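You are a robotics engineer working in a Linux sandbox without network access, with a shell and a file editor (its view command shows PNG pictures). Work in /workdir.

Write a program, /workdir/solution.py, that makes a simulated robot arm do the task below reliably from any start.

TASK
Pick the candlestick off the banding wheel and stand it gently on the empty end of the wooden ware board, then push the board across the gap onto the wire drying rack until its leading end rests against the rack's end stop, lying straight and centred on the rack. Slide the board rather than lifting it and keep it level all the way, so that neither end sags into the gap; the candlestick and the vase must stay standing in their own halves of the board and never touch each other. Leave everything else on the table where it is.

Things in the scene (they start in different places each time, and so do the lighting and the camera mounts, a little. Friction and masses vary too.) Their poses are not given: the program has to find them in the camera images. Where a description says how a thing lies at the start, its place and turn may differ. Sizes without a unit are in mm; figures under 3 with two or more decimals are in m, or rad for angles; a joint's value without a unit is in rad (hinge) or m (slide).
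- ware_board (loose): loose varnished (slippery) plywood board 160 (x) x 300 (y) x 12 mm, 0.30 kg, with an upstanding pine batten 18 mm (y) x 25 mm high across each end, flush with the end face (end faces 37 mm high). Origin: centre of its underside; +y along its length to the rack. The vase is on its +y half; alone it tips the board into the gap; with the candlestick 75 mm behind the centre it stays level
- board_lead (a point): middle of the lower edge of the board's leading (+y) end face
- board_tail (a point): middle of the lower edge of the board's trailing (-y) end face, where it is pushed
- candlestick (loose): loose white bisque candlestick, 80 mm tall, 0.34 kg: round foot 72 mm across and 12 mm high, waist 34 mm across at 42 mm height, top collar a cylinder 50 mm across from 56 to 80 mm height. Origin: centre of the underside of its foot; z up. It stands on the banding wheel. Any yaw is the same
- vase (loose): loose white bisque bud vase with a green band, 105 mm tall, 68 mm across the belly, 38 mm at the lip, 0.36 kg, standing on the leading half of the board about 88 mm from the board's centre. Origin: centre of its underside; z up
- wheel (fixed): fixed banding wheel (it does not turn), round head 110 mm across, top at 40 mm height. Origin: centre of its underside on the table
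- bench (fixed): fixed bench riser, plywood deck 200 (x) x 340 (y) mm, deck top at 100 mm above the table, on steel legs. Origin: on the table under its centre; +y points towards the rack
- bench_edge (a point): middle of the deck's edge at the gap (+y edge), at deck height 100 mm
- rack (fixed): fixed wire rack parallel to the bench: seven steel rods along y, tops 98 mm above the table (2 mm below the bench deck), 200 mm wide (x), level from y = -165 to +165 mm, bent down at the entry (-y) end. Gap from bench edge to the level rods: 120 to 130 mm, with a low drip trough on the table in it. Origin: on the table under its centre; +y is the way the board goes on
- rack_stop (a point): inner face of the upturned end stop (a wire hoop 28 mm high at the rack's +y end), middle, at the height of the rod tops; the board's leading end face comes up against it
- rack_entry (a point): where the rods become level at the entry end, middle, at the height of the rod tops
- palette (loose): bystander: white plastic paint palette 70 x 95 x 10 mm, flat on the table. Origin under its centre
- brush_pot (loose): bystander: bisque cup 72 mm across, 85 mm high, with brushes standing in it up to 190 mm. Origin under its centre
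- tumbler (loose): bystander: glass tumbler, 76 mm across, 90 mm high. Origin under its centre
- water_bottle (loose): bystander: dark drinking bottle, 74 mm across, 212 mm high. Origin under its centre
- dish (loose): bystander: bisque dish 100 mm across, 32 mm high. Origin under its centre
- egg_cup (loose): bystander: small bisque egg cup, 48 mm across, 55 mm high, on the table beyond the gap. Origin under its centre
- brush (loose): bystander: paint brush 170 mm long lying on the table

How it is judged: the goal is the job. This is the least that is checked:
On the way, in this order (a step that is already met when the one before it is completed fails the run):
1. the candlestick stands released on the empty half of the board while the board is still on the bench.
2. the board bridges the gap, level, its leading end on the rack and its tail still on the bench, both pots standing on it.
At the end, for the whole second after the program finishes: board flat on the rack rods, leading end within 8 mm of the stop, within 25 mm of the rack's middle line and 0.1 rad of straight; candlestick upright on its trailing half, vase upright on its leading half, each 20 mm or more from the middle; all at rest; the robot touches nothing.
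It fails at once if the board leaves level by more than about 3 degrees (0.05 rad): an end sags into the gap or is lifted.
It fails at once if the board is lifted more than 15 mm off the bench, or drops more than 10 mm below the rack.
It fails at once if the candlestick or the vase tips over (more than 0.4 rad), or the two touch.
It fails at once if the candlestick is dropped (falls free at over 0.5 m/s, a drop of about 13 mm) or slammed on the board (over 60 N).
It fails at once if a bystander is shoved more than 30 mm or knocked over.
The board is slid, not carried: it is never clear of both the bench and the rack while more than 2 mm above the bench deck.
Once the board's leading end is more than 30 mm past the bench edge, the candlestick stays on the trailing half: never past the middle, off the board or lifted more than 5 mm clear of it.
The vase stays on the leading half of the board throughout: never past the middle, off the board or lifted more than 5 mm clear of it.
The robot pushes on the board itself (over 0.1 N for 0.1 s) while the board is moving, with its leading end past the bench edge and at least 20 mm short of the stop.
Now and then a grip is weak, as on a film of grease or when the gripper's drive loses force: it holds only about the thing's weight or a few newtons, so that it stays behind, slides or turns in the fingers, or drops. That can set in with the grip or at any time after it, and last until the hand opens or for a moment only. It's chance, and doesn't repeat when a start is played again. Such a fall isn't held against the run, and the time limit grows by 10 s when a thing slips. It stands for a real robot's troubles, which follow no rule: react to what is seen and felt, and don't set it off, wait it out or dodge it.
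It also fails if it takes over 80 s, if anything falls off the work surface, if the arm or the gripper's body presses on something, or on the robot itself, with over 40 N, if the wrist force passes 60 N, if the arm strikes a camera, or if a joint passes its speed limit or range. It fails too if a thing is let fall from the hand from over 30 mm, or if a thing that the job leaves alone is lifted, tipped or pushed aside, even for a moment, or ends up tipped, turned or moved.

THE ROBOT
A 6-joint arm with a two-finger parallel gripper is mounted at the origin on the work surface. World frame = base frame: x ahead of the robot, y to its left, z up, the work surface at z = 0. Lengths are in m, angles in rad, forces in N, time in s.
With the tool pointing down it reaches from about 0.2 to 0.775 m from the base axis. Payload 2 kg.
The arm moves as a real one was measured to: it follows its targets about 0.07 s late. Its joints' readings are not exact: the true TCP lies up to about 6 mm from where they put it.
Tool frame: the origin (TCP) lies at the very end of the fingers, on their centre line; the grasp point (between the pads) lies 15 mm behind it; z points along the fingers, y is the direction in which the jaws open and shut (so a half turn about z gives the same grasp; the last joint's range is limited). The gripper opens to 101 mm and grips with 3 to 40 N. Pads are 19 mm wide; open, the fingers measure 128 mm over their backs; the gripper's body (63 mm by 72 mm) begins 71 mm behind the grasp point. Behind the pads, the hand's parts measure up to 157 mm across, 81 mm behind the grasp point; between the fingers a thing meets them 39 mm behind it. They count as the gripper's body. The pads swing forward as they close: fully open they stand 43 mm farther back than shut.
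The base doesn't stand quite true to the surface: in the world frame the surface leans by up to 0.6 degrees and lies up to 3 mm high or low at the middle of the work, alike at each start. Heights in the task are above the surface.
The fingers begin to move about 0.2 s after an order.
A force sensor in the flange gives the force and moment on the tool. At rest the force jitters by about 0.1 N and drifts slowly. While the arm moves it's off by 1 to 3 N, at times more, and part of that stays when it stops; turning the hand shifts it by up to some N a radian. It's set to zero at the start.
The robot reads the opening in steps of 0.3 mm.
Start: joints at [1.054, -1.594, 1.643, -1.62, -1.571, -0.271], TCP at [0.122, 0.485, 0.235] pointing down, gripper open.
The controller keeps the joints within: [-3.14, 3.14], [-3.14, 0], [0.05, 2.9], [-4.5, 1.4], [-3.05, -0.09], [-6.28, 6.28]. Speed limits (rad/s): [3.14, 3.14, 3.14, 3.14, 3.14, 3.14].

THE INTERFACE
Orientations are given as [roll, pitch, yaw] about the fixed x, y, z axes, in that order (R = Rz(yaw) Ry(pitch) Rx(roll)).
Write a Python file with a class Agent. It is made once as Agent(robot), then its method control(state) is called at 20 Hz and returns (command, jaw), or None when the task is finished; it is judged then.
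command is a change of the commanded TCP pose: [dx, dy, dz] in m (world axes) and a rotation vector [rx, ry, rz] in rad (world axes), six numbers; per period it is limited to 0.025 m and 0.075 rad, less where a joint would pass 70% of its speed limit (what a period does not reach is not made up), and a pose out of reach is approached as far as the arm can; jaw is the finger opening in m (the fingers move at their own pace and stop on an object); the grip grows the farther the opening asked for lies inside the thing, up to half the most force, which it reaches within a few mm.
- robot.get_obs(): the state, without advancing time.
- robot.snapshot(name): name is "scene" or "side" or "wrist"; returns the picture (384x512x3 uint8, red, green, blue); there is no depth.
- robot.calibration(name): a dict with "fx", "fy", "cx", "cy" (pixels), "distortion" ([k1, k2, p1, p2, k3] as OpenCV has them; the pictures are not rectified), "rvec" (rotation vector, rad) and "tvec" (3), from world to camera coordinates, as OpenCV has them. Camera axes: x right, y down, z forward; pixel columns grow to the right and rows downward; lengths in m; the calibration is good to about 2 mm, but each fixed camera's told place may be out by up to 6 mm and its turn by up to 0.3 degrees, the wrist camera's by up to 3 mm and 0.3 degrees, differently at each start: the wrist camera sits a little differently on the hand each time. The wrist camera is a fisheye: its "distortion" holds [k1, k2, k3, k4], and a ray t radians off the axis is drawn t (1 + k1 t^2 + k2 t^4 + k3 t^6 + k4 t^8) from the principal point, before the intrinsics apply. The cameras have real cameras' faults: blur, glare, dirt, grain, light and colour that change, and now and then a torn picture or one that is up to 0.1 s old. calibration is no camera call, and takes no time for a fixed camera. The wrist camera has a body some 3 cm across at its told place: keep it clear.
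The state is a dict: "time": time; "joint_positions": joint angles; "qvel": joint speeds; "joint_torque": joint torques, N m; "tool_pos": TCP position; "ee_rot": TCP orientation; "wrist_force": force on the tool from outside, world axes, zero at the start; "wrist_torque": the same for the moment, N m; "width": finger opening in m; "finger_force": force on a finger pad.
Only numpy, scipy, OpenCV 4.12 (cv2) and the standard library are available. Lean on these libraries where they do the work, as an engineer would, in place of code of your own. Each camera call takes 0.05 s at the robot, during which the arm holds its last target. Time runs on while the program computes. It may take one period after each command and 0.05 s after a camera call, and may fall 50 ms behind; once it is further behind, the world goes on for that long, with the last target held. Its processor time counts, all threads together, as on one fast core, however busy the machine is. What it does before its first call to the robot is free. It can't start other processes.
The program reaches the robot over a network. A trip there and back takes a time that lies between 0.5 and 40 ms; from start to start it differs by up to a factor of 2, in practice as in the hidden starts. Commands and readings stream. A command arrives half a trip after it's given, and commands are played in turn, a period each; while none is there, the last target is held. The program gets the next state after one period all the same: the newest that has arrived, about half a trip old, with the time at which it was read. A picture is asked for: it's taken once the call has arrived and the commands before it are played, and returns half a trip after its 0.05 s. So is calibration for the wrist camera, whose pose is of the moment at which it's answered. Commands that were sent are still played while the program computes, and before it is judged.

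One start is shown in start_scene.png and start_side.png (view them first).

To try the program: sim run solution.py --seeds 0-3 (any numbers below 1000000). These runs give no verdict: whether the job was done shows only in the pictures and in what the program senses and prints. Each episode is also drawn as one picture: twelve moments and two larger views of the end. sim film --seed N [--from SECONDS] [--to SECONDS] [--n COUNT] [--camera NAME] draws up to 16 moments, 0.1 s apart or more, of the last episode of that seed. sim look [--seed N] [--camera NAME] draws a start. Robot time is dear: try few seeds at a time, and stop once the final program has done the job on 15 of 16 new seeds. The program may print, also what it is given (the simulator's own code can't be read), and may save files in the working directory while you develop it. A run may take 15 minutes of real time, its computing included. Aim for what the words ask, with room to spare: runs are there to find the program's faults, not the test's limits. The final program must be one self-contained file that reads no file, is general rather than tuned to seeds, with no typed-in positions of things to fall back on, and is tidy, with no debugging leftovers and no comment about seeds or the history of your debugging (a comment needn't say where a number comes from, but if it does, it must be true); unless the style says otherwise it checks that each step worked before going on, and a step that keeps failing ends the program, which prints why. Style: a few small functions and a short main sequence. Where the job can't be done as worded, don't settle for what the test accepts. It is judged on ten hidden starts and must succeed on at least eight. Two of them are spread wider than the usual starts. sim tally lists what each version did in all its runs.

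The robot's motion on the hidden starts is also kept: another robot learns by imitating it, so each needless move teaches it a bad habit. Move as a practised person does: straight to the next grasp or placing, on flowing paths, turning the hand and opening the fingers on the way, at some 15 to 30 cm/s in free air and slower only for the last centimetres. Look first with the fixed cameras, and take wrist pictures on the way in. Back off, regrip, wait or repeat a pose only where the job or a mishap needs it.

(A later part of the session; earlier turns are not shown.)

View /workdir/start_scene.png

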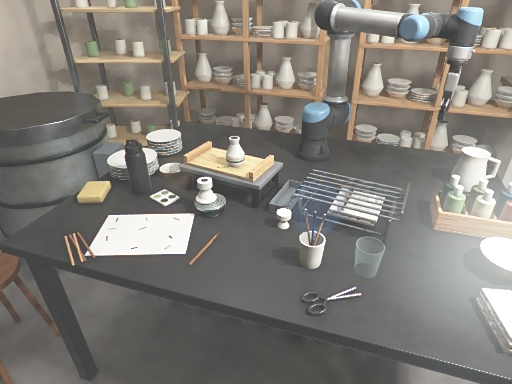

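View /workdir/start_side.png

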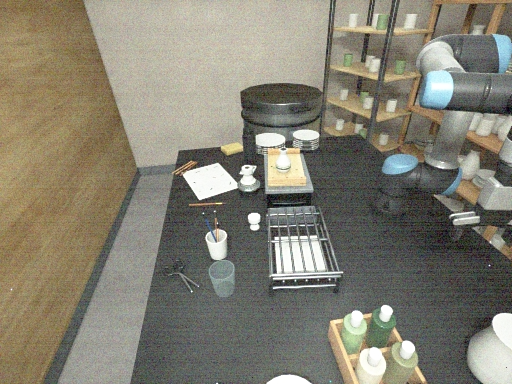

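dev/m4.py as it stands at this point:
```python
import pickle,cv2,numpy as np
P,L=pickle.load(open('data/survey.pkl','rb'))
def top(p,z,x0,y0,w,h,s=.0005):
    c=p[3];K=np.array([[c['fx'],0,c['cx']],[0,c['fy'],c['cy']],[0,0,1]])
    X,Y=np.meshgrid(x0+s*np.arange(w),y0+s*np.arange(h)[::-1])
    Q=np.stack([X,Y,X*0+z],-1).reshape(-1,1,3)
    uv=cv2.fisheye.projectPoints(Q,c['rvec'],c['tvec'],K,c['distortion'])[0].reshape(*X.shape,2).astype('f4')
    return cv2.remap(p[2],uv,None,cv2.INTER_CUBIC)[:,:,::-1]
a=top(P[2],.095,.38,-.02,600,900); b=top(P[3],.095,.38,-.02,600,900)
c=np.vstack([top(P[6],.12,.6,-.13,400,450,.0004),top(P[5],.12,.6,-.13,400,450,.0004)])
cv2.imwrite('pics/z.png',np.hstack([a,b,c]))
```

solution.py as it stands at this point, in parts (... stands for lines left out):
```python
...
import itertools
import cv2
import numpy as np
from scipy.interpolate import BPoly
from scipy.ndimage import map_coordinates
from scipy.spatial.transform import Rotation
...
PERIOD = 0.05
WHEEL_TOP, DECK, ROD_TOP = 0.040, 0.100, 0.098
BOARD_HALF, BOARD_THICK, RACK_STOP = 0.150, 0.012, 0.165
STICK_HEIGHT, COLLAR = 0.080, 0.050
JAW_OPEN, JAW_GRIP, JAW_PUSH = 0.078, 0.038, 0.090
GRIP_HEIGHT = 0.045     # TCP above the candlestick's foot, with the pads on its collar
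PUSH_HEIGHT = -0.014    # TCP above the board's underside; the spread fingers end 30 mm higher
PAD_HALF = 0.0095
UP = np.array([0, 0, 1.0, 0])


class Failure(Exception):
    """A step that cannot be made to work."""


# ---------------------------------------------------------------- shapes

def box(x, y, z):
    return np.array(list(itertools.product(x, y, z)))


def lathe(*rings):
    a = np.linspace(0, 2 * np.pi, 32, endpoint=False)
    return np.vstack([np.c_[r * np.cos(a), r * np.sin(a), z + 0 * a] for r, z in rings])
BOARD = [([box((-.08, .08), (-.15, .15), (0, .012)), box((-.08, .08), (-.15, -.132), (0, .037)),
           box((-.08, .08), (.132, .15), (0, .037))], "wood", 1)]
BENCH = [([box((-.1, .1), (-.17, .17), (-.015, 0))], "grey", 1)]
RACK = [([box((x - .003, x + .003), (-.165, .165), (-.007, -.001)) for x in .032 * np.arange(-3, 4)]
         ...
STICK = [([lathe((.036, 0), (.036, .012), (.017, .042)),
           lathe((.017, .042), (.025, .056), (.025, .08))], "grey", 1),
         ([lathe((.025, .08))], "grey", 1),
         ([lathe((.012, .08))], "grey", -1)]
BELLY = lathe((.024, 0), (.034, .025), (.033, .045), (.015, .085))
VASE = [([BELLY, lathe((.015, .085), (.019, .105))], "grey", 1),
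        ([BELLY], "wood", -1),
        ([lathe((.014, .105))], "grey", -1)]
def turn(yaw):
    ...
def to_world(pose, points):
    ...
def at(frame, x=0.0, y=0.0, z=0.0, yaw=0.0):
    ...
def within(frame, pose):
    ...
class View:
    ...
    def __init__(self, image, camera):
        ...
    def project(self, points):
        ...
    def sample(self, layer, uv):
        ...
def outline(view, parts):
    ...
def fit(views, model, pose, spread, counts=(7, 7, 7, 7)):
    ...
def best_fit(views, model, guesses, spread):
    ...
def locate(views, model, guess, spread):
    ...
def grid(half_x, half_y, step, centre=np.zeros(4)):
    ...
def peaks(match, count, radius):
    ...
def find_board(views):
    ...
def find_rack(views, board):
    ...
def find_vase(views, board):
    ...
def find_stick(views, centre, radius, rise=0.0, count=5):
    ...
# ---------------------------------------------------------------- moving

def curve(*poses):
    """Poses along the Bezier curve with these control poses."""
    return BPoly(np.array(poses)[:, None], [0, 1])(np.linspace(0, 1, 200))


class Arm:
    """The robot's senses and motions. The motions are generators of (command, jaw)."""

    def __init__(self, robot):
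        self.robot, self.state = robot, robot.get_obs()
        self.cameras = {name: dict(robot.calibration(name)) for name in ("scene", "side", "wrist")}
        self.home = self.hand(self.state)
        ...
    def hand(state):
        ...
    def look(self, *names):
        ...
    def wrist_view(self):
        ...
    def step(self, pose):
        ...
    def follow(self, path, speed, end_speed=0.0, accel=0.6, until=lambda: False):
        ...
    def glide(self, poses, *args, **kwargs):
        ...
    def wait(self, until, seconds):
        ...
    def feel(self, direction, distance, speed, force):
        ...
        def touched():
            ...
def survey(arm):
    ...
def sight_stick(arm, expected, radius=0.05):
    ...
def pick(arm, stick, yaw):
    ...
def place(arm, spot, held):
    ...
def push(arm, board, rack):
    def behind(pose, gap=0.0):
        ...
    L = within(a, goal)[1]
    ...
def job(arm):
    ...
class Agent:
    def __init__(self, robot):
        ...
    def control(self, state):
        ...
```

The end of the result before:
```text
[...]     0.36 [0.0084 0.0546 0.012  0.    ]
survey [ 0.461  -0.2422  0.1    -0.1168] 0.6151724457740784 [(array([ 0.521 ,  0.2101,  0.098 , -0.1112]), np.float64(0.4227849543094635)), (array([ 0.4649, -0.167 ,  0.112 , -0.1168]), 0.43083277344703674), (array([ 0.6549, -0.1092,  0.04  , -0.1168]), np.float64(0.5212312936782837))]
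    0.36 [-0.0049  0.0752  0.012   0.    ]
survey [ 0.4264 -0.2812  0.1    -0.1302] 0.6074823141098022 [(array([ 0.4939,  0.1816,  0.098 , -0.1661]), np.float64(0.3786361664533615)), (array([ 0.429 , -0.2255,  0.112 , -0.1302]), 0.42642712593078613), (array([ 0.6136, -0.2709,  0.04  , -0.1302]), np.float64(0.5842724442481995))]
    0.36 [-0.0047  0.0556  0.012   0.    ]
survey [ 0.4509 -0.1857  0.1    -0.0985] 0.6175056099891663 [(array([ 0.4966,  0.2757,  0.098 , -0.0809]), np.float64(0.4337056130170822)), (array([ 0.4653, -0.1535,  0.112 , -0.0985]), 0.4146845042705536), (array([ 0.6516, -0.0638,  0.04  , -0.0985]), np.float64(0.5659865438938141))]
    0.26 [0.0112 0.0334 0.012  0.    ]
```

```bash
cd /workdir; cat > dev/go.sh <<'E'
cd /workdir; cat solution.py dev/logtail.py > dev/logged.py; sim run dev/logged.py --seeds $1
E
bash dev/go.sh 8-9
```

```text
seed 8: ran (17.83 s, 0.33 s of it while the program computed)
  peaks (forces smoothed over 0.04 s; joint_speed as a share of its limit): {'wrist_N': 9.08, 'joint_speed': 0.28}
  printed:
    survey [ 0.4406 -0.2431  0.1     0.083 ] 0.5255167633295059 [(array([0.4064, 0.2175, 0.098 , 0.1072]), np.float64(0.38365747034549713)), (array([ 0.4516, -0.2165,  0.112 ,  0.083 ]), 0.37385866045951843), (array([ 0.6212, -0.197 ,  0.04  ,  0.083 ]), np.float64(0.5317473411560059))]
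    sight 3.7083 [-0.0035 -0.0005 -0.1323  0.0006] 0.559270441532135 [ 0.6175 -0.1973  0.0303  0.083 ]
    sight 4.675 [-0.0003 -0.0011 -0.0458 -0.0006] 0.481320321559906 [ 0.6173 -0.1984  0.0294  0.0824]
    sight 6.7417 [-0.0015 -0.0009 -0.0461 -0.    ] 0.49173083901405334 [ 0.442  -0.3044  0.1258  0.0826]
    touch True 7.7083 [-0.0001  0.0001 -0.0008 -0.    ]
    sight 9.4083 [0.0254 0.0538 0.0384 0.    ] 0.09105212986469269 [ 0.4719 -0.3627  0.1129  0.083 ]
    sight 9.4083 [0.0245 0.0446 0.0341 0.    ] 0.08853701502084732 [ 0.4716 -0.3699  0.1081  0.083 ]
    stop True 15.65 [ 0.0001  0.0152  0.0001 -0.0002]
    end [0.4106 0.2278 0.098  0.0867] 0.4676762819290161
    /workdir/data/r_237478.pkl
seed 9: ran (18.17 s, 0.12 s of it while the program computed)
  peaks (forces smoothed over 0.04 s; joint_speed as a share of its limit): {'wrist_N': 10.28, 'joint_speed': 0.26}
  printed:
    survey [ 0.5457 -0.2099  0.1     0.1461] 0.6024361252784729 [(array([0.5149, 0.237 , 0.098 , 0.1104]), np.float64(0.3922111988067627)), (array([ 0.5588, -0.1253,  0.112 ,  0.1461]), 0.4069412648677826), (array([ 0.7131, -0.0635,  0.04  ,  0.1461]), np.float64(0.5523717701435089))]
    sight 3.475 [-0.005  -0.0093 -0.1316  0.0006] 0.572485089302063 [ 0.7092 -0.0731  0.03    0.1461]
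    sight 4.45 [-0.0002 -0.0006 -0.0437 -0.0006] 0.5669413805007935 [ 0.7091 -0.0737  0.0313  0.1455]
    sight 6.8667 [ 0.0009 -0.0006 -0.0442 -0.    ] 0.4987812340259552 [ 0.5562 -0.3011  0.1269  0.1457]
    touch True 7.9417 [-0.     -0.     -0.0017 -0.    ]
    sight 9.5417 [-0.0004  0.0938  0.0294  0.    ] 0.28285908699035645 [ 0.5529 -0.2999  0.1042  0.1461]
    sight 9.5417 [-0.0004  0.0917  0.0293  0.    ] 0.3512710928916931 [ 0.5531 -0.3004  0.1038  0.1463]
    stop True 15.975 [ 0.0002  0.0191  0.0002 -0.0004]
    end [0.5126 0.2458 0.098  0.0956] 0.5342609882354736
    /workdir/data/r_227012.pkl
seed 8 drawn, picture: /workdir/pics/film_17_8.png
seed 9 drawn, picture: /workdir/pics/film_17_9.png
2 run
```

View /workdir/pics/film_17_8.png

```bash
cd /workdir; cat > dev/plot.py <<'E'
import sys,pickle,cv2,numpy as np
def plot(f):
    L,P,cal=pickle.load(open(f,'rb'))
    t=np.array([l[0]['time'] for l in L]);g=lambda k:np.array([l[0][k] for l in L])
    pos=g('tool_pos');v=np.linalg.norm(np.diff(pos,axis=0),axis=1)/np.maximum(np.diff(t),1e-3)
    rows=[('speed',[np.r_[0,v]],0,.35),('F xyz',list(g('wrist_force').T),-10,6),('width/ff',[g('width')*1000,g('finger_force'),[l[3]*1000 for l in L]],0,105),('z',[pos[:,2]],0.05,.25)]
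    im=np.full((len(rows)*170,1600,3),255,'u1');k=1600/t[-1]
    for i,(n,ys,lo,hi) in enumerate(rows):
        for s in range(int(t[-1])+1): cv2.line(im,(int(s*k),i*170),(int(s*k),i*170+165),(220,)*3);cv2.putText(im,str(s),(int(s*k),165),0,.4,(0,0,0))
        y0=int(i*170+165-(0-lo)/(hi-lo)*160);cv2.line(im,(0,y0),(1600,y0),(180,)*3) if lo<=0 else 0
        for y,c in zip(ys,((0,0,255),(0,150,0),(255,0,0))):
            cv2.polylines(im,[np.c_[t*k,i*170+165-(np.clip(y,lo,hi)-lo)/(hi-lo)*160].astype('i4')],False,c,1,cv2.LINE_AA)
        cv2.putText(im,f'{n} {lo}..{hi}',(5,i*170+15),0,.5,(0,0,0))
    w=[cv2.resize(p[1][:,:,::-1],(320,240)) for p in P if p[0]=='wrist'][:5]
    w+=[np.zeros((240,320,3),'u1')]*(5-len(w))
    return np.vstack([im,np.hstack(w)])
cv2.imwrite('pics/z.png',np.vstack([plot(f) for f in sys.argv[1:]]))
E
python dev/plot.py data/r_237478.pkl data/r_227012.pkl
```

View /workdir/pics/z.png

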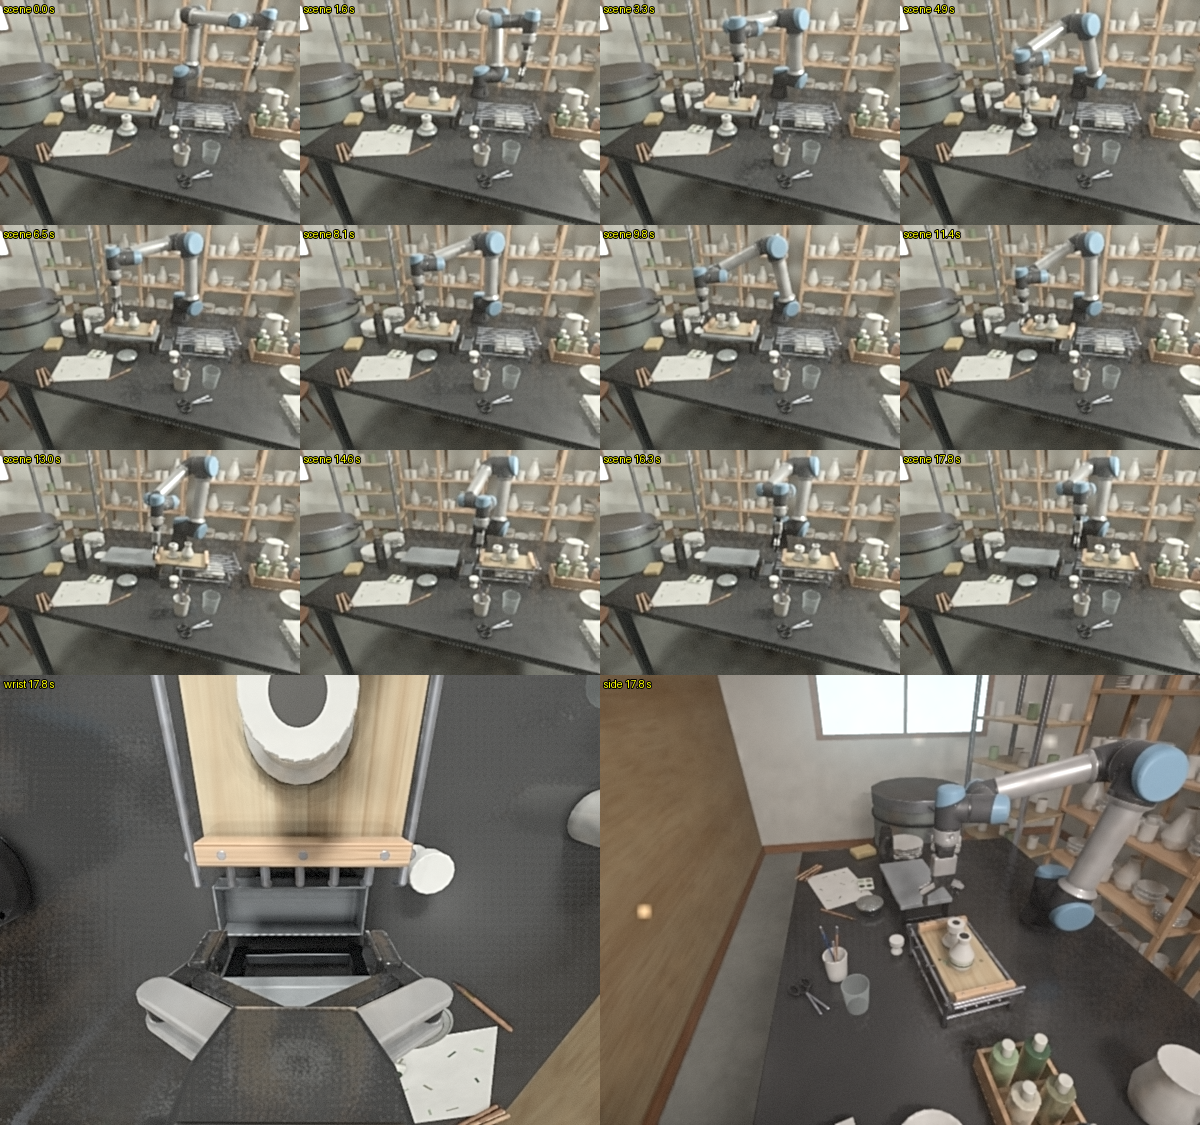

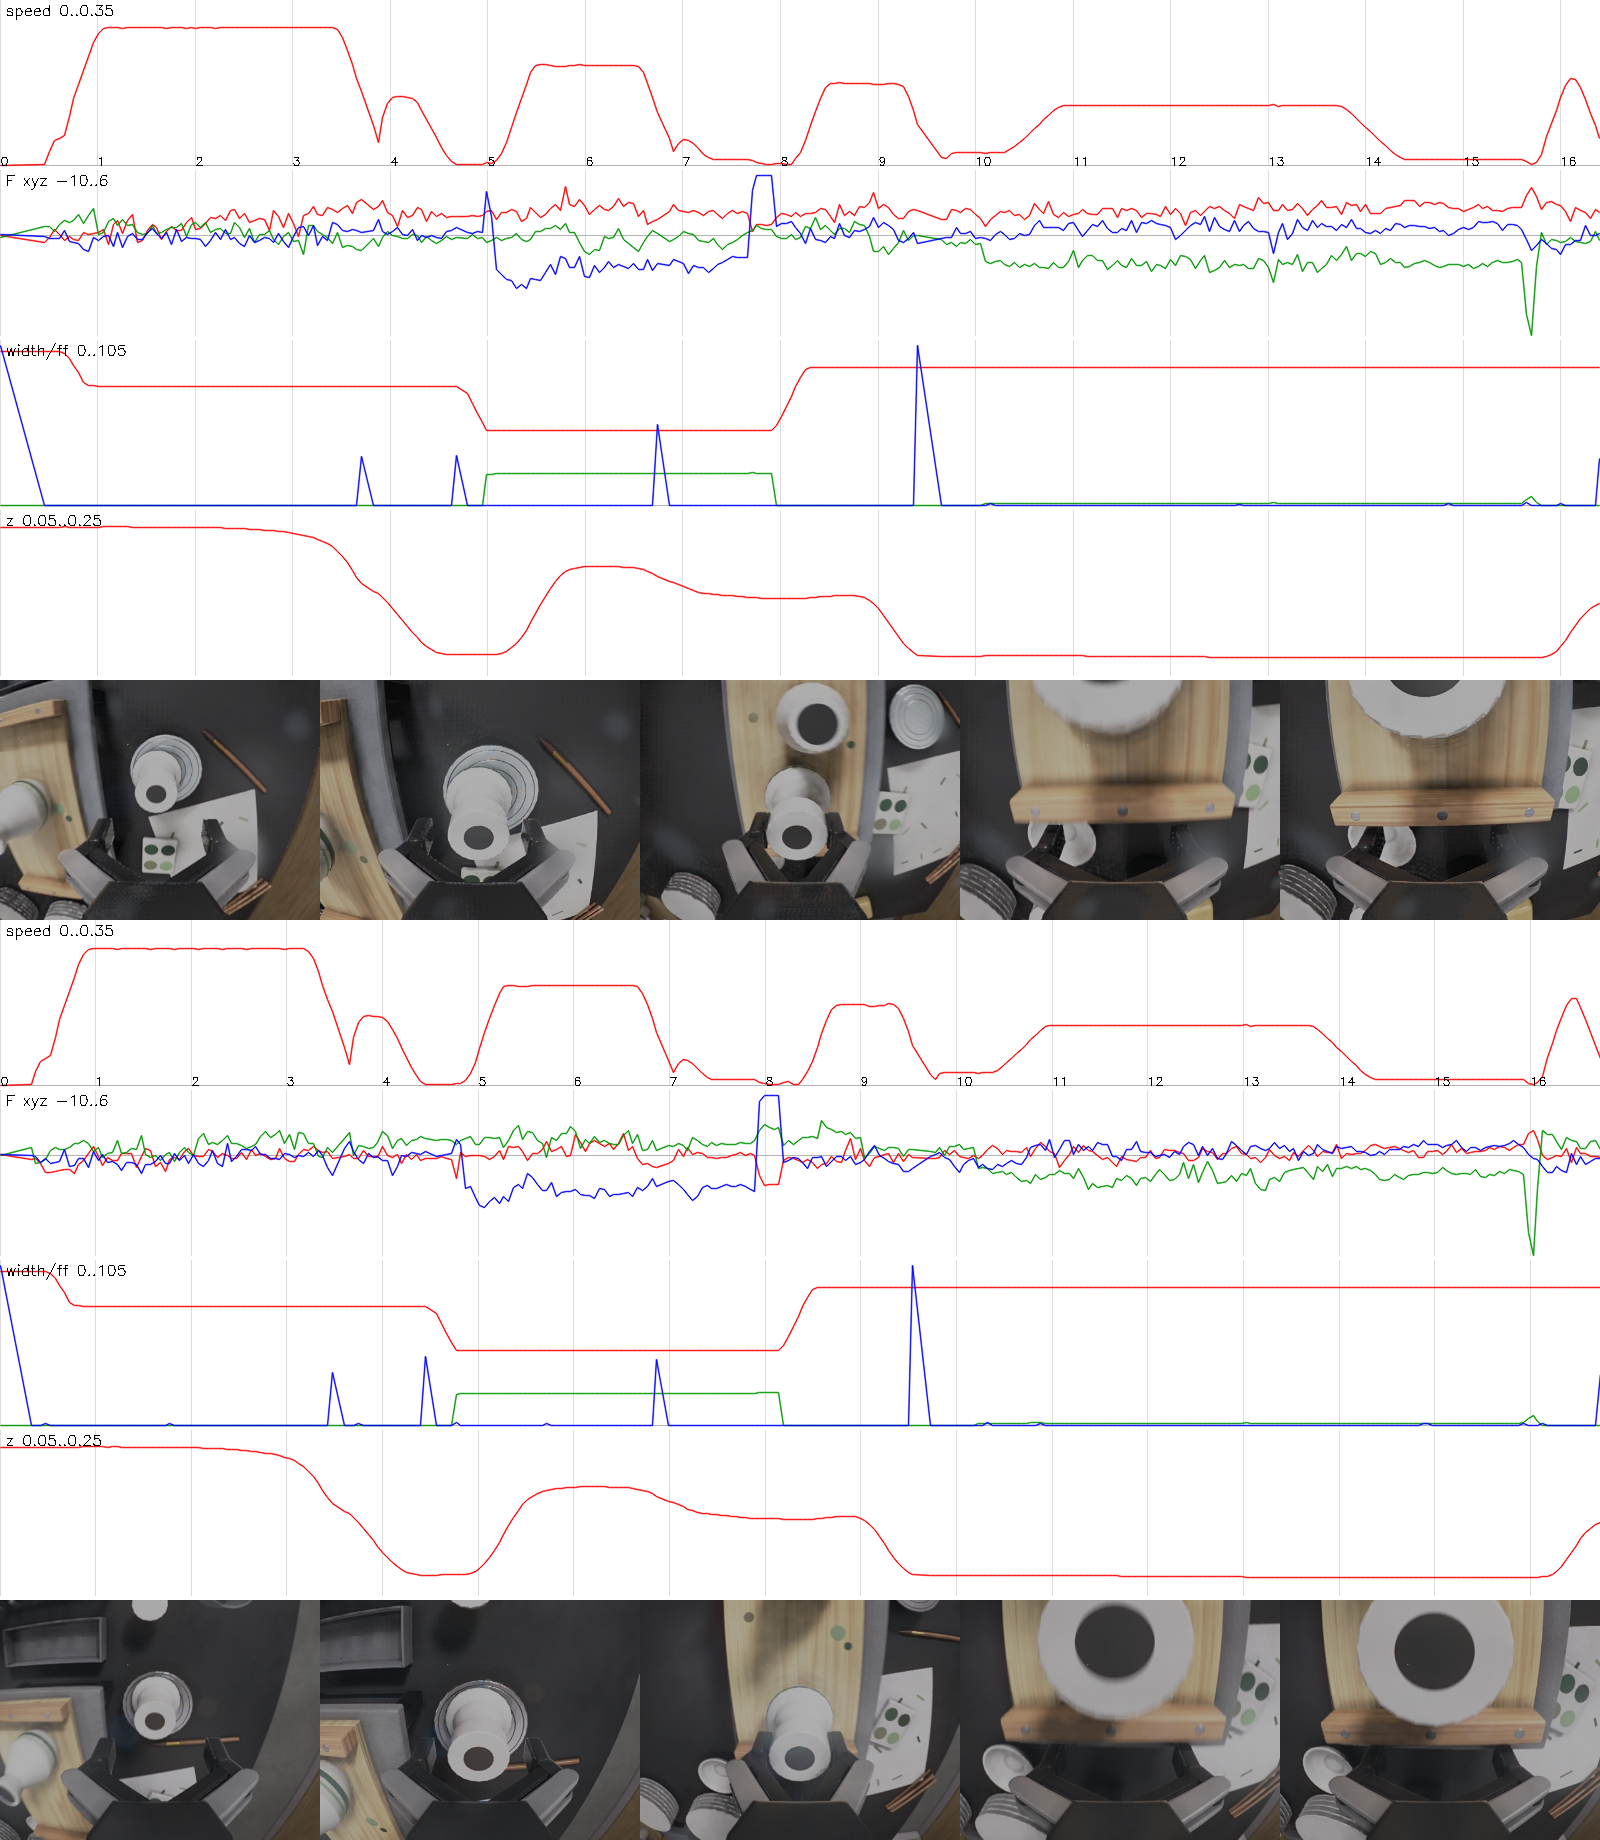

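```bash
cd /workdir; python - <<'E'
s=open('solution.py').read()
a=s.index('class Arm:')
s=s[:a]+'''class Arm:
    """The robot's senses and motions. The motions are generators of (command, jaw)."""

    def __init__(self, robot):
        self.robot, self.state = robot, robot.get_obs()
        self.cameras = {name: dict(robot.calibration(name)) for name in ("scene", "side", "wrist")}
        self.home = hand_pose(self.state)
        self.pose, self.speed, self.jaw = self.home, 0.0, JAW_OPEN

    def fixed_views(self):
        return [View(self.robot.snapshot(name), self.cameras[name]) for name in ("scene", "side")]

    def wrist_view(self):
        """A wrist picture, and the hand's pose when it was taken."""
        before, image, after = self.state, self.robot.snapshot("wrist"), self.robot.get_obs()
        share = np.interp(after["time"] - PERIOD, [before["time"], after["time"]], [0, 1])
        hand = (1 - share) * hand_pose(before) + share * hand_pose(after)
        camera, origin = self.cameras["wrist"], at(self.home, *within(hand, np.zeros(4)))
        rot = Rotation.from_rotvec(camera["rvec"])
        return View(image, dict(camera, rvec=(rot * Rotation.from_euler("z", origin[3])).as_rotvec(),
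                                tvec=camera["tvec"] + rot.apply(origin[:3]))), hand

    def step(self, pose):
        move, self.pose = pose - self.pose, pose
        self.speed = np.linalg.norm(move[:3]) / PERIOD
        return [*move[:3], 0.0, 0.0, move[3]], self.jaw

    def follow(self, path, speed, end_speed=0.0, accel=0.6, until=lambda: False):
        """Run along a path, from the present speed to end_speed. True if until() ended it early."""
        lengths = np.linalg.norm(np.diff(path, axis=0) * (1, 1, 1, 0.25), axis=1) + 1e-9
        s = np.append(0, np.cumsum(lengths))
        v = np.minimum(np.sqrt(self.speed ** 2 + 2 * accel * s),
                       np.sqrt(end_speed ** 2 + 2 * accel * (s[-1] - s))).clip(max=speed)
        t = np.append(0, np.cumsum(2 * lengths / (v[1:] + v[:-1])))
        for now in np.linspace(0, t[-1], int(np.ceil(t[-1] / PERIOD)) + 1)[1:]:
            yield self.step(np.array([np.interp(now, t, c) for c in path.T]))
            if until():
                return True
        self.speed = end_speed
        return False

    def glide(self, poses, *args, **kwargs):
        return self.follow(curve(self.pose, *poses), *args, **kwargs)

    def wait(self, until, seconds):
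        """Hold still until something is so. False if it isn't in time."""
        for _ in range(round(seconds / PERIOD)):
            yield self.step(self.pose)
            if until():
                return True
        return False

    def resistance(self, direction, force):
        """A test, to be made each period, for a sudden rise of the force against a direction."""
        felt = []

        def risen():
            felt.append(-self.state["wrist_force"] @ direction[:3])
            return len(felt) > 1 and felt[-1] - np.median(felt[-12:-1]) > force

        return risen


# ---------------------------------------------------------------- the job

def survey(arm, heights):
    """Poses of board, rack, vase and candlestick, which stands at one of the heights."""
    for _ in range(4):
        views = arm.fixed_views()
        board, support = find_board(views)
        if support < 0.35:
            continue
        for view in views:  # take out the cameras' disagreement at the board
            seen, _ = fit([view], BOARD, board, (0.015, 0.015, 0, 0.03))
            view.camera["tvec"] = view.camera["tvec"] + view.rot @ (seen - board)[:3]
        sticks = [find_stick(views, at(board, z=z - DECK), 0.34) for z in heights]
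        found = [find_rack(views, board), find_vase(views, board), max(sticks, key=lambda s: s[1])]
        print('survey',board,within(found[0][0],board),within(board,found[1][0]),within(board,found[2][0]),np.array([support]+[f[1] for f in found]))
        if all(support > least for (_, support), least in zip(found, (0.22, 0.22, 0.33))):
            return np.array([board] + [pose for pose, _ in found])
    raise Failure("the fixed cameras do not show the board, the rack and both pots standing")


def sight(arm, expected):
    """Poses of the candlestick and of the hand, from the wrist camera."""
    for _ in range(2):
        view, hand = arm.wrist_view()
        stick, support = find_stick([view], expected, 0.04, rise=0.015, count=1)
        print('sight',arm.state['time'],within(hand,stick),round(support,2),stick-expected)
        if support > 0.33:
            return stick, hand
    raise Mishap("the wrist camera does not show the candlestick where it should be")


def grip_yaw(board, vase, stick):
    """The yaw nearest to the board's at which the open fingers clear the vase and the bench."""
    if stick[2] < WHEEL_TOP / 2:
        return board[3] - np.copysign(np.pi / 2, within(board, stick)[0])
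    for swing in sorted(np.linspace(-1.5, 1.5, 31), key=abs):
        x, y = within(np.r_[stick[:3], board[3] + swing], vase)[:2]
        if np.hypot(abs(x) - KNUCKLE, y) > 0.06:
            break
    return board[3] + swing


def pick(arm, stick, yaw):
    """Swoop onto the candlestick and grip its collar. Returns its pose as the hand finds it."""
    grip = np.r_[stick[:2], stick[2] + GRIP_HEIGHT, yaw]
    above = at(grip, z=max(arm.pose[2] - grip[2], 0.08))
    yield from arm.glide([above, above, at(grip, z=0.07)], 0.3, 0.1)
    stick, _ = sight(arm, stick)
    grip = np.r_[stick[:2], stick[2] + GRIP_HEIGHT, yaw]
    yield from arm.glide([at(arm.pose, z=-0.015), at(grip, z=0.04), grip], 0.15, accel=0.4)
    arm.jaw = JAW_GRIP
    yield from arm.wait(lambda: arm.state["width"] < JAW_OPEN - 0.001, 0.15)
    stick, _ = sight(arm, stick)
    if not (yield from arm.wait(lambda: arm.state["finger_force"] > 12, 0.6)):
        raise Mishap("the grip is not firm")
    return stick


def place(arm, stick, spot):
    """Carry the candlestick round the vase, stand it on the spot and let go. Returns its pose."""
    def dropped():
        return arm.state["width"] < COLLAR - 0.005

    held = within(arm.pose, stick)[:3] * (0, 1, 1)  # the jaws have centred it along x
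    rest = at(spot, *-held)
    x, y = within(rest, arm.pose)[:2]
    raised = np.r_[arm.pose[:2], rest[2] + 0.045, arm.pose[3]]
    way = [raised, raised, at(rest, x, -0.03, 0.025), at(rest, x / 3, -0.015, 0.035),
           at(rest, z=0.04), at(rest, z=0.02)]
    if (yield from arm.glide(way, 0.25, 0.06, until=dropped)):
        raise Mishap("the candlestick slipped out of the fingers")
    stick, hand = sight(arm, at(hand_pose(arm.state), *held))
    rest = at(spot, *-within(hand, stick)[:3])
    landed = arm.resistance(-UP, 2.5)
    if not ((yield from arm.glide([at(rest, z=0.004)], 0.06, 0.015, 0.3, until=landed))
            or (yield from arm.glide([at(rest, z=-0.01)], 0.015, 0.015, until=landed))):
        raise Mishap("the candlestick was not felt to land")
    print('touch',arm.state['time'],within(rest,hand_pose(arm.state)))
    arm.jaw = JAW_PUSH
    if not (yield from arm.wait(lambda: arm.state["width"] > COLLAR + 0.002, 1.0)):
        raise Failure("the fingers do not open")
    return sight(arm, spot)[0]


def counterpoise(board, vase):
    """Where on the trailing half the candlestick balances the vase and keeps clear of it."""
    y = within(board, vase)[1]
    return at(board, 0, -np.clip(max(1.06 * y, 0.09 - y), 0.05, 0.082), BOARD_THICK)


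def stands_on(spot, stick):
    return np.all(np.abs(within(spot, stick)[:3]) < (0.025, 0.012, 0.015))


def load_board(arm):
    """Get the candlestick onto the board. Returns the poses of board and rack, as the hand has them."""
    heights, offset = [WHEEL_TOP], np.zeros(4)
    for _ in range(4):
        board, rack, vase, stick = survey(arm, heights) + offset
        spot = counterpoise(board, vase)
        if stands_on(spot, stick):
            return board, rack
        try:
            gripped = yield from pick(arm, stick, grip_yaw(board, vase, stick))
            if len(heights) == 1:
                offset = gripped - stick
                board, rack, spot = board + offset, rack + offset, spot + offset
            stick = yield from place(arm, gripped, spot)
            if stands_on(spot, stick):
                level = (stick - spot) * UP
                return board + level, rack + level
            raise Mishap("the candlestick does not stand where it was put")
        except Mishap as why:
            print(f"At {arm.state['time']:.1f} s {why}: looking again.")
        arm.jaw, heights = JAW_OPEN, [0.0, WHEEL_TOP, DECK + BOARD_THICK]
        yield from arm.wait(lambda: arm.state["width"] > COLLAR + 0.01, 1.0)
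        yield from arm.glide([at(arm.pose, z=0.06)], 0.2)
    raise Failure("the candlestick could not be stood on the board")


def behind(board, gap=0.0):
    """The hand's pose with both fingers this far from the board's tail."""
    return at(board, 0, -BOARD_HALF - PAD_HALF - gap, PUSH_HEIGHT)


def push(arm, board, rack):
    """Steer the board with two spread fingers onto the rack's middle line and up to the stop."""
    over = np.r_[behind(board, 0.03)[:2], arm.pose[2] + 0.005, board[3]]
    yield from arm.glide([over, over, behind(board, 0.03), behind(board, 0.008)], 0.2, 0.035)
    start, near = at(board, y=0.004), at(rack, y=RACK_STOP - BOARD_HALF - 0.008)
    yield from arm.glide([behind(start)], 0.035, 0.035)
    run = within(start, near)[1]
    track = curve(start, at(start, y=run / 3), at(near, y=-run / 2), at(near, y=-run / 4), near)
    dx, dy = np.gradient(track[:, :2], axis=0).T
    track[:, 3] = np.arctan2(-dx, dy)  # the board always points where it is going
    track[[0, -1], 3] = start[3], near[3]
    ahead = at(rack, y=1) - rack
    if (yield from arm.follow(np.array([behind(pose) for pose in track]), 0.15, 0.02, 0.2,
                              until=arm.resistance(ahead, 10))):
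        return
    if not (yield from arm.glide([behind(near, -0.035)], 0.02, 0.02, until=arm.resistance(ahead, 5))):
        raise Failure("the board was not felt to meet the stop")
    print('stop',arm.state['time'],within(behind(near),hand_pose(arm.state)))


def job(arm):
    board, rack = yield from load_board(arm)
    yield from push(arm, board, rack)
    yield from arm.glide([at(arm.pose, y=-0.025), at(arm.pose, y=-0.03, z=0.06)], 0.2)
    views = arm.fixed_views()
    rack0 = rack * (1, 1, 0, 1) + ROD_TOP * UP
    rack0, s0 = arm.rack0, 0
    end, s = locate(views, BOARD, at(rack0, 0, .015), (0.02, 0.02, 0, 0.1))
    v=find_vase(views,end); c=find_stick(views,at(end,0,-.07,.012),.05)
    print('end', within(rack0,end), round(s,2), within(end,v[0]),round(v[1],2),within(end,c[0]),round(c[1],2))


'''+s[s.index('class Agent'):]
s=s.replace("            return np.array([board] +","            arm.rack0=found[0][0]\n            return np.array([board] +")
s=s.replace('''class Arm:''','''def hand_pose(state):
    return np.r_[state["tool_pos"], (state["ee_rot"][2] + np.pi / 2) % (2 * np.pi) - np.pi]


class Arm:''')
s=s.replace('''

# ---------------------------------------------------------------- shapes''','''

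class Mishap(Exception):
    """A step that went wrong and is worth another try."""


# ---------------------------------------------------------------- shapes''')
s=s.replace("PAD_HALF = 0.0095\n","PAD_HALF = 0.0095\nKNUCKLE = 0.067         # half the width of the hand at JAW_OPEN\n")
open('solution.py','w').write(s)
E
bash dev/go.sh 0-7
```

```text
seed 0: ran (11.38 s, 0.91 s of it while the program computed)
  peaks (forces smoothed over 0.04 s; joint_speed as a share of its limit): {'wrist_N': 1.85, 'joint_speed': 0.26}
  printed:
    survey [ 0.4651 -0.2557  0.1    -0.2163] [ 0.0052 -0.4762  0.002  -0.0515] [-0.0069  0.0416  0.012   0.    ] [ 0.1581  0.0348 -0.06    0.    ] [0.6026 0.3634 0.3723 0.5121]
    sight 3.8333 [ 0.0012 -0.0045 -0.1305  0.0003] 0.27 [-0.     -0.0046 -0.0079  0.    ]
    sight 3.8333 [ 0.0016 -0.0053 -0.1257  0.0002] 0.3 [ 0.0001 -0.0055 -0.0074  0.    ]
    At 3.8 s the wrist camera does not show the candlestick where it should be: looking again.
    survey [ 0.4648 -0.2562  0.1    -0.2136] [ 0.0001 -0.4761  0.002  -0.0634] [-0.0108  0.0387  0.012   0.    ] [ 0.1573  0.0351 -0.06    0.    ] [0.6069 0.3576 0.3655 0.5244]
    sight 5.6417 [ 0.0024 -0.0052 -0.1314  0.    ] 0.29 [ 0.0011 -0.0055 -0.0092  0.    ]
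    sight 5.6417 [ 0.0028 -0.0057 -0.1256  0.    ] 0.31 [ 0.0014 -0.006  -0.0075  0.    ]
    At 5.6 s the wrist camera does not show the candlestick where it should be: looking again.
    survey [ 0.4641 -0.2566  0.1    -0.2142] [ 0.0036 -0.4763  0.002  -0.0521] [-0.0083  0.0427  0.012   0.    ] [ 0.1584  0.0362 -0.06    0.    ] [0.5936 0.3617 0.3746 0.5205]
    sight 7.4417 [ 0.0018 -0.0057 -0.1318  0.    ] 0.3 [ 0.0004 -0.0059 -0.0103  0.    ]
    sight 7.4417 [ 0.0023 -0.0061 -0.1256  0.    ] 0.31 [ 0.0008 -0.0063 -0.0075  0.    ]
    At 7.4 s the wrist camera does not show the candlestick where it should be: looking again.
    survey [ 0.4635 -0.256   0.1    -0.2147] [ 0.0035 -0.4765  0.002  -0.0514] [-0.0067  0.041   0.012   0.    ] [ 0.1586  0.0351 -0.06    0.    ] [0.6065 0.3653 0.3616 0.5211]
    sight 9.2167 [ 0.0023 -0.005  -0.1313  0.    ] 0.28 [ 0.0011 -0.0052 -0.0091  0.    ]
    sight 9.2167 [ 0.0027 -0.0051 -0.1257  0.    ] 0.3 [ 0.0014 -0.0055 -0.0074  0.    ]
    At 9.2 s the wrist camera does not show the candlestick where it should be: looking again.
    Stopped: the candlestick could not be stood on the board
    /workdir/data/r_226777.pkl
seed 1: ran (16.14 s, 0.25 s of it while the program computed)
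  peaks (forces smoothed over 0.04 s; joint_speed as a share of its limit): {'wrist_N': 13.59, 'joint_speed': 0.27}
  printed:
    survey [ 0.5273 -0.175   0.1     0.1608] [-0.0072 -0.443   0.002  -0.0126] [0.0174 0.0524 0.012  0.    ] [ 0.1887  0.0505 -0.06    0.    ] [0.6117 0.4841 0.3867 0.5487]
    sight 3.6167 [-0.0074 -0.0049 -0.1311  0.0004] 0.57 [-0.0068 -0.0061 -0.0087  0.    ]
    sight 4.5833 [ 0.     -0.0006 -0.0457 -0.    ] 0.53 [ 0.0001 -0.0006 -0.0008  0.    ]
    sight 6.55 [-0.0024 -0.0007 -0.0464 -0.    ] 0.43 [-0.0032 -0.0005 -0.0016  0.    ]
    touch 7.4167 [-0.     -0.     -0.0015 -0.    ]
    sight 7.6667 [-0.002  -0.0014 -0.0466 -0.0001] 0.38 [ 0.0006 -0.0007 -0.0024  0.    ]
    stop 13.9333 [ 0.0001  0.0193  0.0001 -0.0003]
    end [ 0.0015  0.0133  0.     -0.0155] 0.56 [0.0157 0.0587 0.012  0.    ] 0.39 [ 0.0014 -0.0502  0.012   0.    ] 0.46
    /workdir/data/r_205431.pkl
seed 2: ran (15.94 s, 0.23 s of it while the program computed)
  peaks (forces smoothed over 0.04 s; joint_speed as a share of its limit): {'wrist_N': 12.8, 'joint_speed': 0.25}
  printed:
    survey [ 0.4468 -0.1671  0.1    -0.1288] [-0.005  -0.4505  0.002   0.008 ] [0.0059 0.0421 0.012  0.    ] [ 0.1673  0.0789 -0.06    0.    ] [0.5978 0.3668 0.386  0.5654]
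    sight 3.3833 [-0.0093 -0.015  -0.1329  0.0004] 0.56 [-0.0114 -0.0137 -0.0103  0.    ]
    sight 4.4 [-0.0003  0.0001 -0.0446  0.    ] 0.49 [-0.0003  0.0001  0.0003  0.    ]
    sight 6.3667 [-0.     -0.0004 -0.0455 -0.    ] 0.47 [-0.0011 -0.0001 -0.0024  0.    ]
    touch 7.2417 [-0.0002  0.0001 -0.0017 -0.    ]
    sight 7.5417 [ 0.0005 -0.0007 -0.0447 -0.    ] 0.41 [ 0.0005 -0.0004 -0.0017  0.    ]
    stop 13.7083 [ 0.0001  0.0157  0.0001 -0.0002]
    end [-0.0009  0.0087  0.     -0.0088] 0.52 [0.0062 0.0497 0.012  0.    ] 0.36 [ 0.0004 -0.0412  0.012   0.    ] 0.39
    /workdir/data/r_248314.pkl
seed 3: ran (15.92 s, 0.25 s of it while the program computed)
  peaks (forces smoothed over 0.04 s; joint_speed as a share of its limit): {'wrist_N': 14.53, 'joint_speed': 0.27}
  printed:
    survey [ 0.5122 -0.2864  0.1     0.0845] [ 0.0023 -0.4553  0.002   0.0543] [-0.0055  0.0653  0.012   0.    ] [ 0.1867  0.1403 -0.06    0.    ] [0.6139 0.3356 0.4169 0.5062]
    sight 3.6167 [-0.0067 -0.0023 -0.1315  0.0004] 0.59 [-0.0067 -0.003  -0.0091  0.    ]
    sight 4.5833 [ 0.0004 -0.0008 -0.0454  0.    ] 0.58 [ 0.0004 -0.0007 -0.0005  0.    ]
    sight 6.85 [-0.0003 -0.0005 -0.0453 -0.    ] 0.52 [-0.0008  0.0003 -0.0003  0.    ]
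    touch 7.7083 [-0.     -0.     -0.0016 -0.    ]
    sight 7.9583 [-0.0004 -0.0008 -0.0449 -0.    ] 0.48 [ 0.0001 -0.0004 -0.0017  0.    ]
    stop 13.725 [ 0.0001  0.0084  0.0002 -0.0003]
    end [ 0.0025  0.0099  0.     -0.019 ] 0.51 [-0.0058  0.0686  0.012   0.    ] 0.41 [-0.0018 -0.0659  0.012   0.    ] 0.49
    /workdir/data/r_243404.pkl
seed 4: ran (16.02 s, 0.26 s of it while the program computed)
  peaks (forces smoothed over 0.04 s; joint_speed as a share of its limit): {'wrist_N': 15.04, 'joint_speed': 0.25}
  printed:
    survey [ 0.4137 -0.2552  0.1    -0.1596] [-0.0037 -0.4492  0.002  -0.0168] [-0.0023  0.0677  0.012   0.    ] [ 0.1818  0.1439 -0.06    0.    ] [0.6362 0.341  0.4051 0.577 ]
    sight 3.5167 [-0.0018 -0.0048 -0.1361  0.0004] 0.56 [-0.0028 -0.0044 -0.0136  0.    ]
    sight 4.5333 [ 0.0002 -0.0001 -0.044  -0.    ] 0.57 [ 0.0002 -0.0001  0.001   0.    ]
    sight 6.8 [-0.0005 -0.0004 -0.0451 -0.    ] 0.47 [-0.0013  0.0001 -0.0021  0.    ]
    touch 7.7167 [-0.0002  0.0001 -0.0025  0.    ]
    sight 8.0167 [-0.0004 -0.0009 -0.0447 -0.    ] 0.47 [ 0.     -0.0005 -0.0029  0.    ]
    stop 13.7833 [ 0.0002  0.0094  0.0001 -0.0003]
    end [-0.0037  0.0219  0.     -0.0205] 0.48 [0.     0.0628 0.012  0.    ] 0.32 [ 0.0055 -0.078   0.012   0.    ] 0.46
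    /workdir/data/r_204890.pkl
seed 5: ran (15.43 s, 0.35 s of it while the program computed)
  peaks (forces smoothed over 0.04 s; joint_speed as a share of its limit): {'wrist_N': 15.76, 'joint_speed': 0.26}
  printed:
    survey [ 0.5048 -0.1638  0.1    -0.0229] [ 0.004  -0.4528  0.002   0.049 ] [-0.0045  0.079   0.012   0.    ] [ 0.192   0.0247 -0.06    0.    ] [0.5127 0.382  0.381  0.4028]
    sight 3.6667 [-0.003   0.0007 -0.1344  0.0004] 0.61 [-0.0033  0.0007 -0.012   0.    ]
    sight 4.6833 [ 0.0001 -0.0007 -0.0449  0.    ] 0.5 [ 0.0001 -0.0007  0.0001  0.    ]
    sight 6.7 [ 0.0005 -0.0008 -0.0455  0.    ] 0.54 [ 0.0001  0.     -0.0011  0.    ]
    touch 7.5583 [-0.     -0.     -0.0015 -0.    ]
    sight 7.8083 [ 0.0008 -0.0009 -0.0443 -0.    ] 0.52 [ 0.0005 -0.0002 -0.0009  0.    ]
    stop 13.125 [ 0.0002  0.0015  0.0001 -0.0003]
    end [-0.0022  0.0003  0.     -0.0055] 0.43 [-0.0059  0.085   0.012   0.    ] 0.3 [ 0.0016 -0.0755  0.012   0.    ] 0.43
    /workdir/data/r_246967.pkl
seed 6: ran (15.88 s, 0.25 s of it while the program computed)
  peaks (forces smoothed over 0.04 s; joint_speed as a share of its limit): {'wrist_N': 15.36, 'joint_speed': 0.28}
  printed:
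    survey [ 0.448  -0.2554  0.1    -0.0024] [-0.0292 -0.448   0.002   0.0202] [-0.0306  0.0809  0.012   0.    ] [ 0.2028  0.0005 -0.06    0.    ] [0.5744 0.3922 0.3512 0.5066]
    sight 3.8333 [-0.0032 -0.003  -0.1322  0.0003] 0.5 [-0.0035 -0.003  -0.0099  0.    ]
    sight 4.8 [ 0.0003 -0.0006 -0.0451 -0.    ] 0.46 [ 0.0003 -0.0006 -0.0002  0.    ]
    sight 6.7667 [ 0.0001 -0.0004 -0.0448 -0.    ] 0.48 [-0.0007  0.0004 -0.0006  0.    ]
    touch 7.5333 [-0.0001  0.0001 -0.0003  0.    ]
    sight 7.8333 [ 0.0005 -0.0007 -0.0441 -0.    ] 0.49 [ 0.0004 -0.0003 -0.0004  0.    ]
    stop 13.65 [ 0.      0.0103  0.0001 -0.0004]
    end [ 0.0001  0.0048  0.     -0.009 ] 0.4 [-0.0422  0.0914  0.012   0.    ] 0.26 [ 0.0014 -0.0737  0.012   0.    ] 0.44
    /workdir/data/r_215243.pkl
seed 7: ran (15.76 s, 0.31 s of it while the program computed)
  peaks (forces smoothed over 0.04 s; joint_speed as a share of its limit): {'wrist_N': 15.38, 'joint_speed': 0.27}
  printed:
    survey [ 0.4619 -0.2302  0.1    -0.0902] [-0.0044 -0.4631  0.002   0.0004] [0.0078 0.061  0.012  0.    ] [ 0.1716  0.0325 -0.06    0.    ] [0.5914 0.3465 0.3803 0.5071]
    sight 3.7417 [-0.0041 -0.0069 -0.1327  0.0004] 0.51 [-0.0049 -0.0065 -0.0103  0.    ]
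    sight 4.7083 [ 0.0001 -0.0003 -0.0454  0.    ] 0.53 [ 0.     -0.0003 -0.0005  0.    ]
    sight 6.625 [-0.0014 -0.0001 -0.0457 -0.    ] 0.49 [-0.0021  0.0006 -0.0012  0.    ]
    touch 7.4417 [-0.     -0.     -0.0007 -0.    ]
    sight 7.6917 [-0.0012 -0.0006 -0.045  -0.    ] 0.5 [ 0.0003 -0.0007 -0.0007  0.    ]
    stop 13.5083 [ 0.0002  0.0084  0.0001 -0.0003]
    end [ 0.0004  0.0085  0.     -0.0042] 0.47 [0.0079 0.0702 0.012  0.    ] 0.31 [-0.0019 -0.0583  0.012   0.    ] 0.44
    /workdir/data/r_238006.pkl
seed 0 drawn, picture: /workdir/pics/film_25_0.png
seed 1 drawn, picture: /workdir/pics/film_25_1.png
seed 2 drawn, picture: /workdir/pics/film_25_2.png
seed 3 drawn, picture: /workdir/pics/film_25_3.png
seed 4 drawn, picture: /workdir/pics/film_25_4.png
seed 5 drawn, picture: /workdir/pics/film_25_5.png
seed 6 drawn, picture: /workdir/pics/film_25_6.png
seed 7 drawn, picture: /workdir/pics/film_25_7.png
8 run
```

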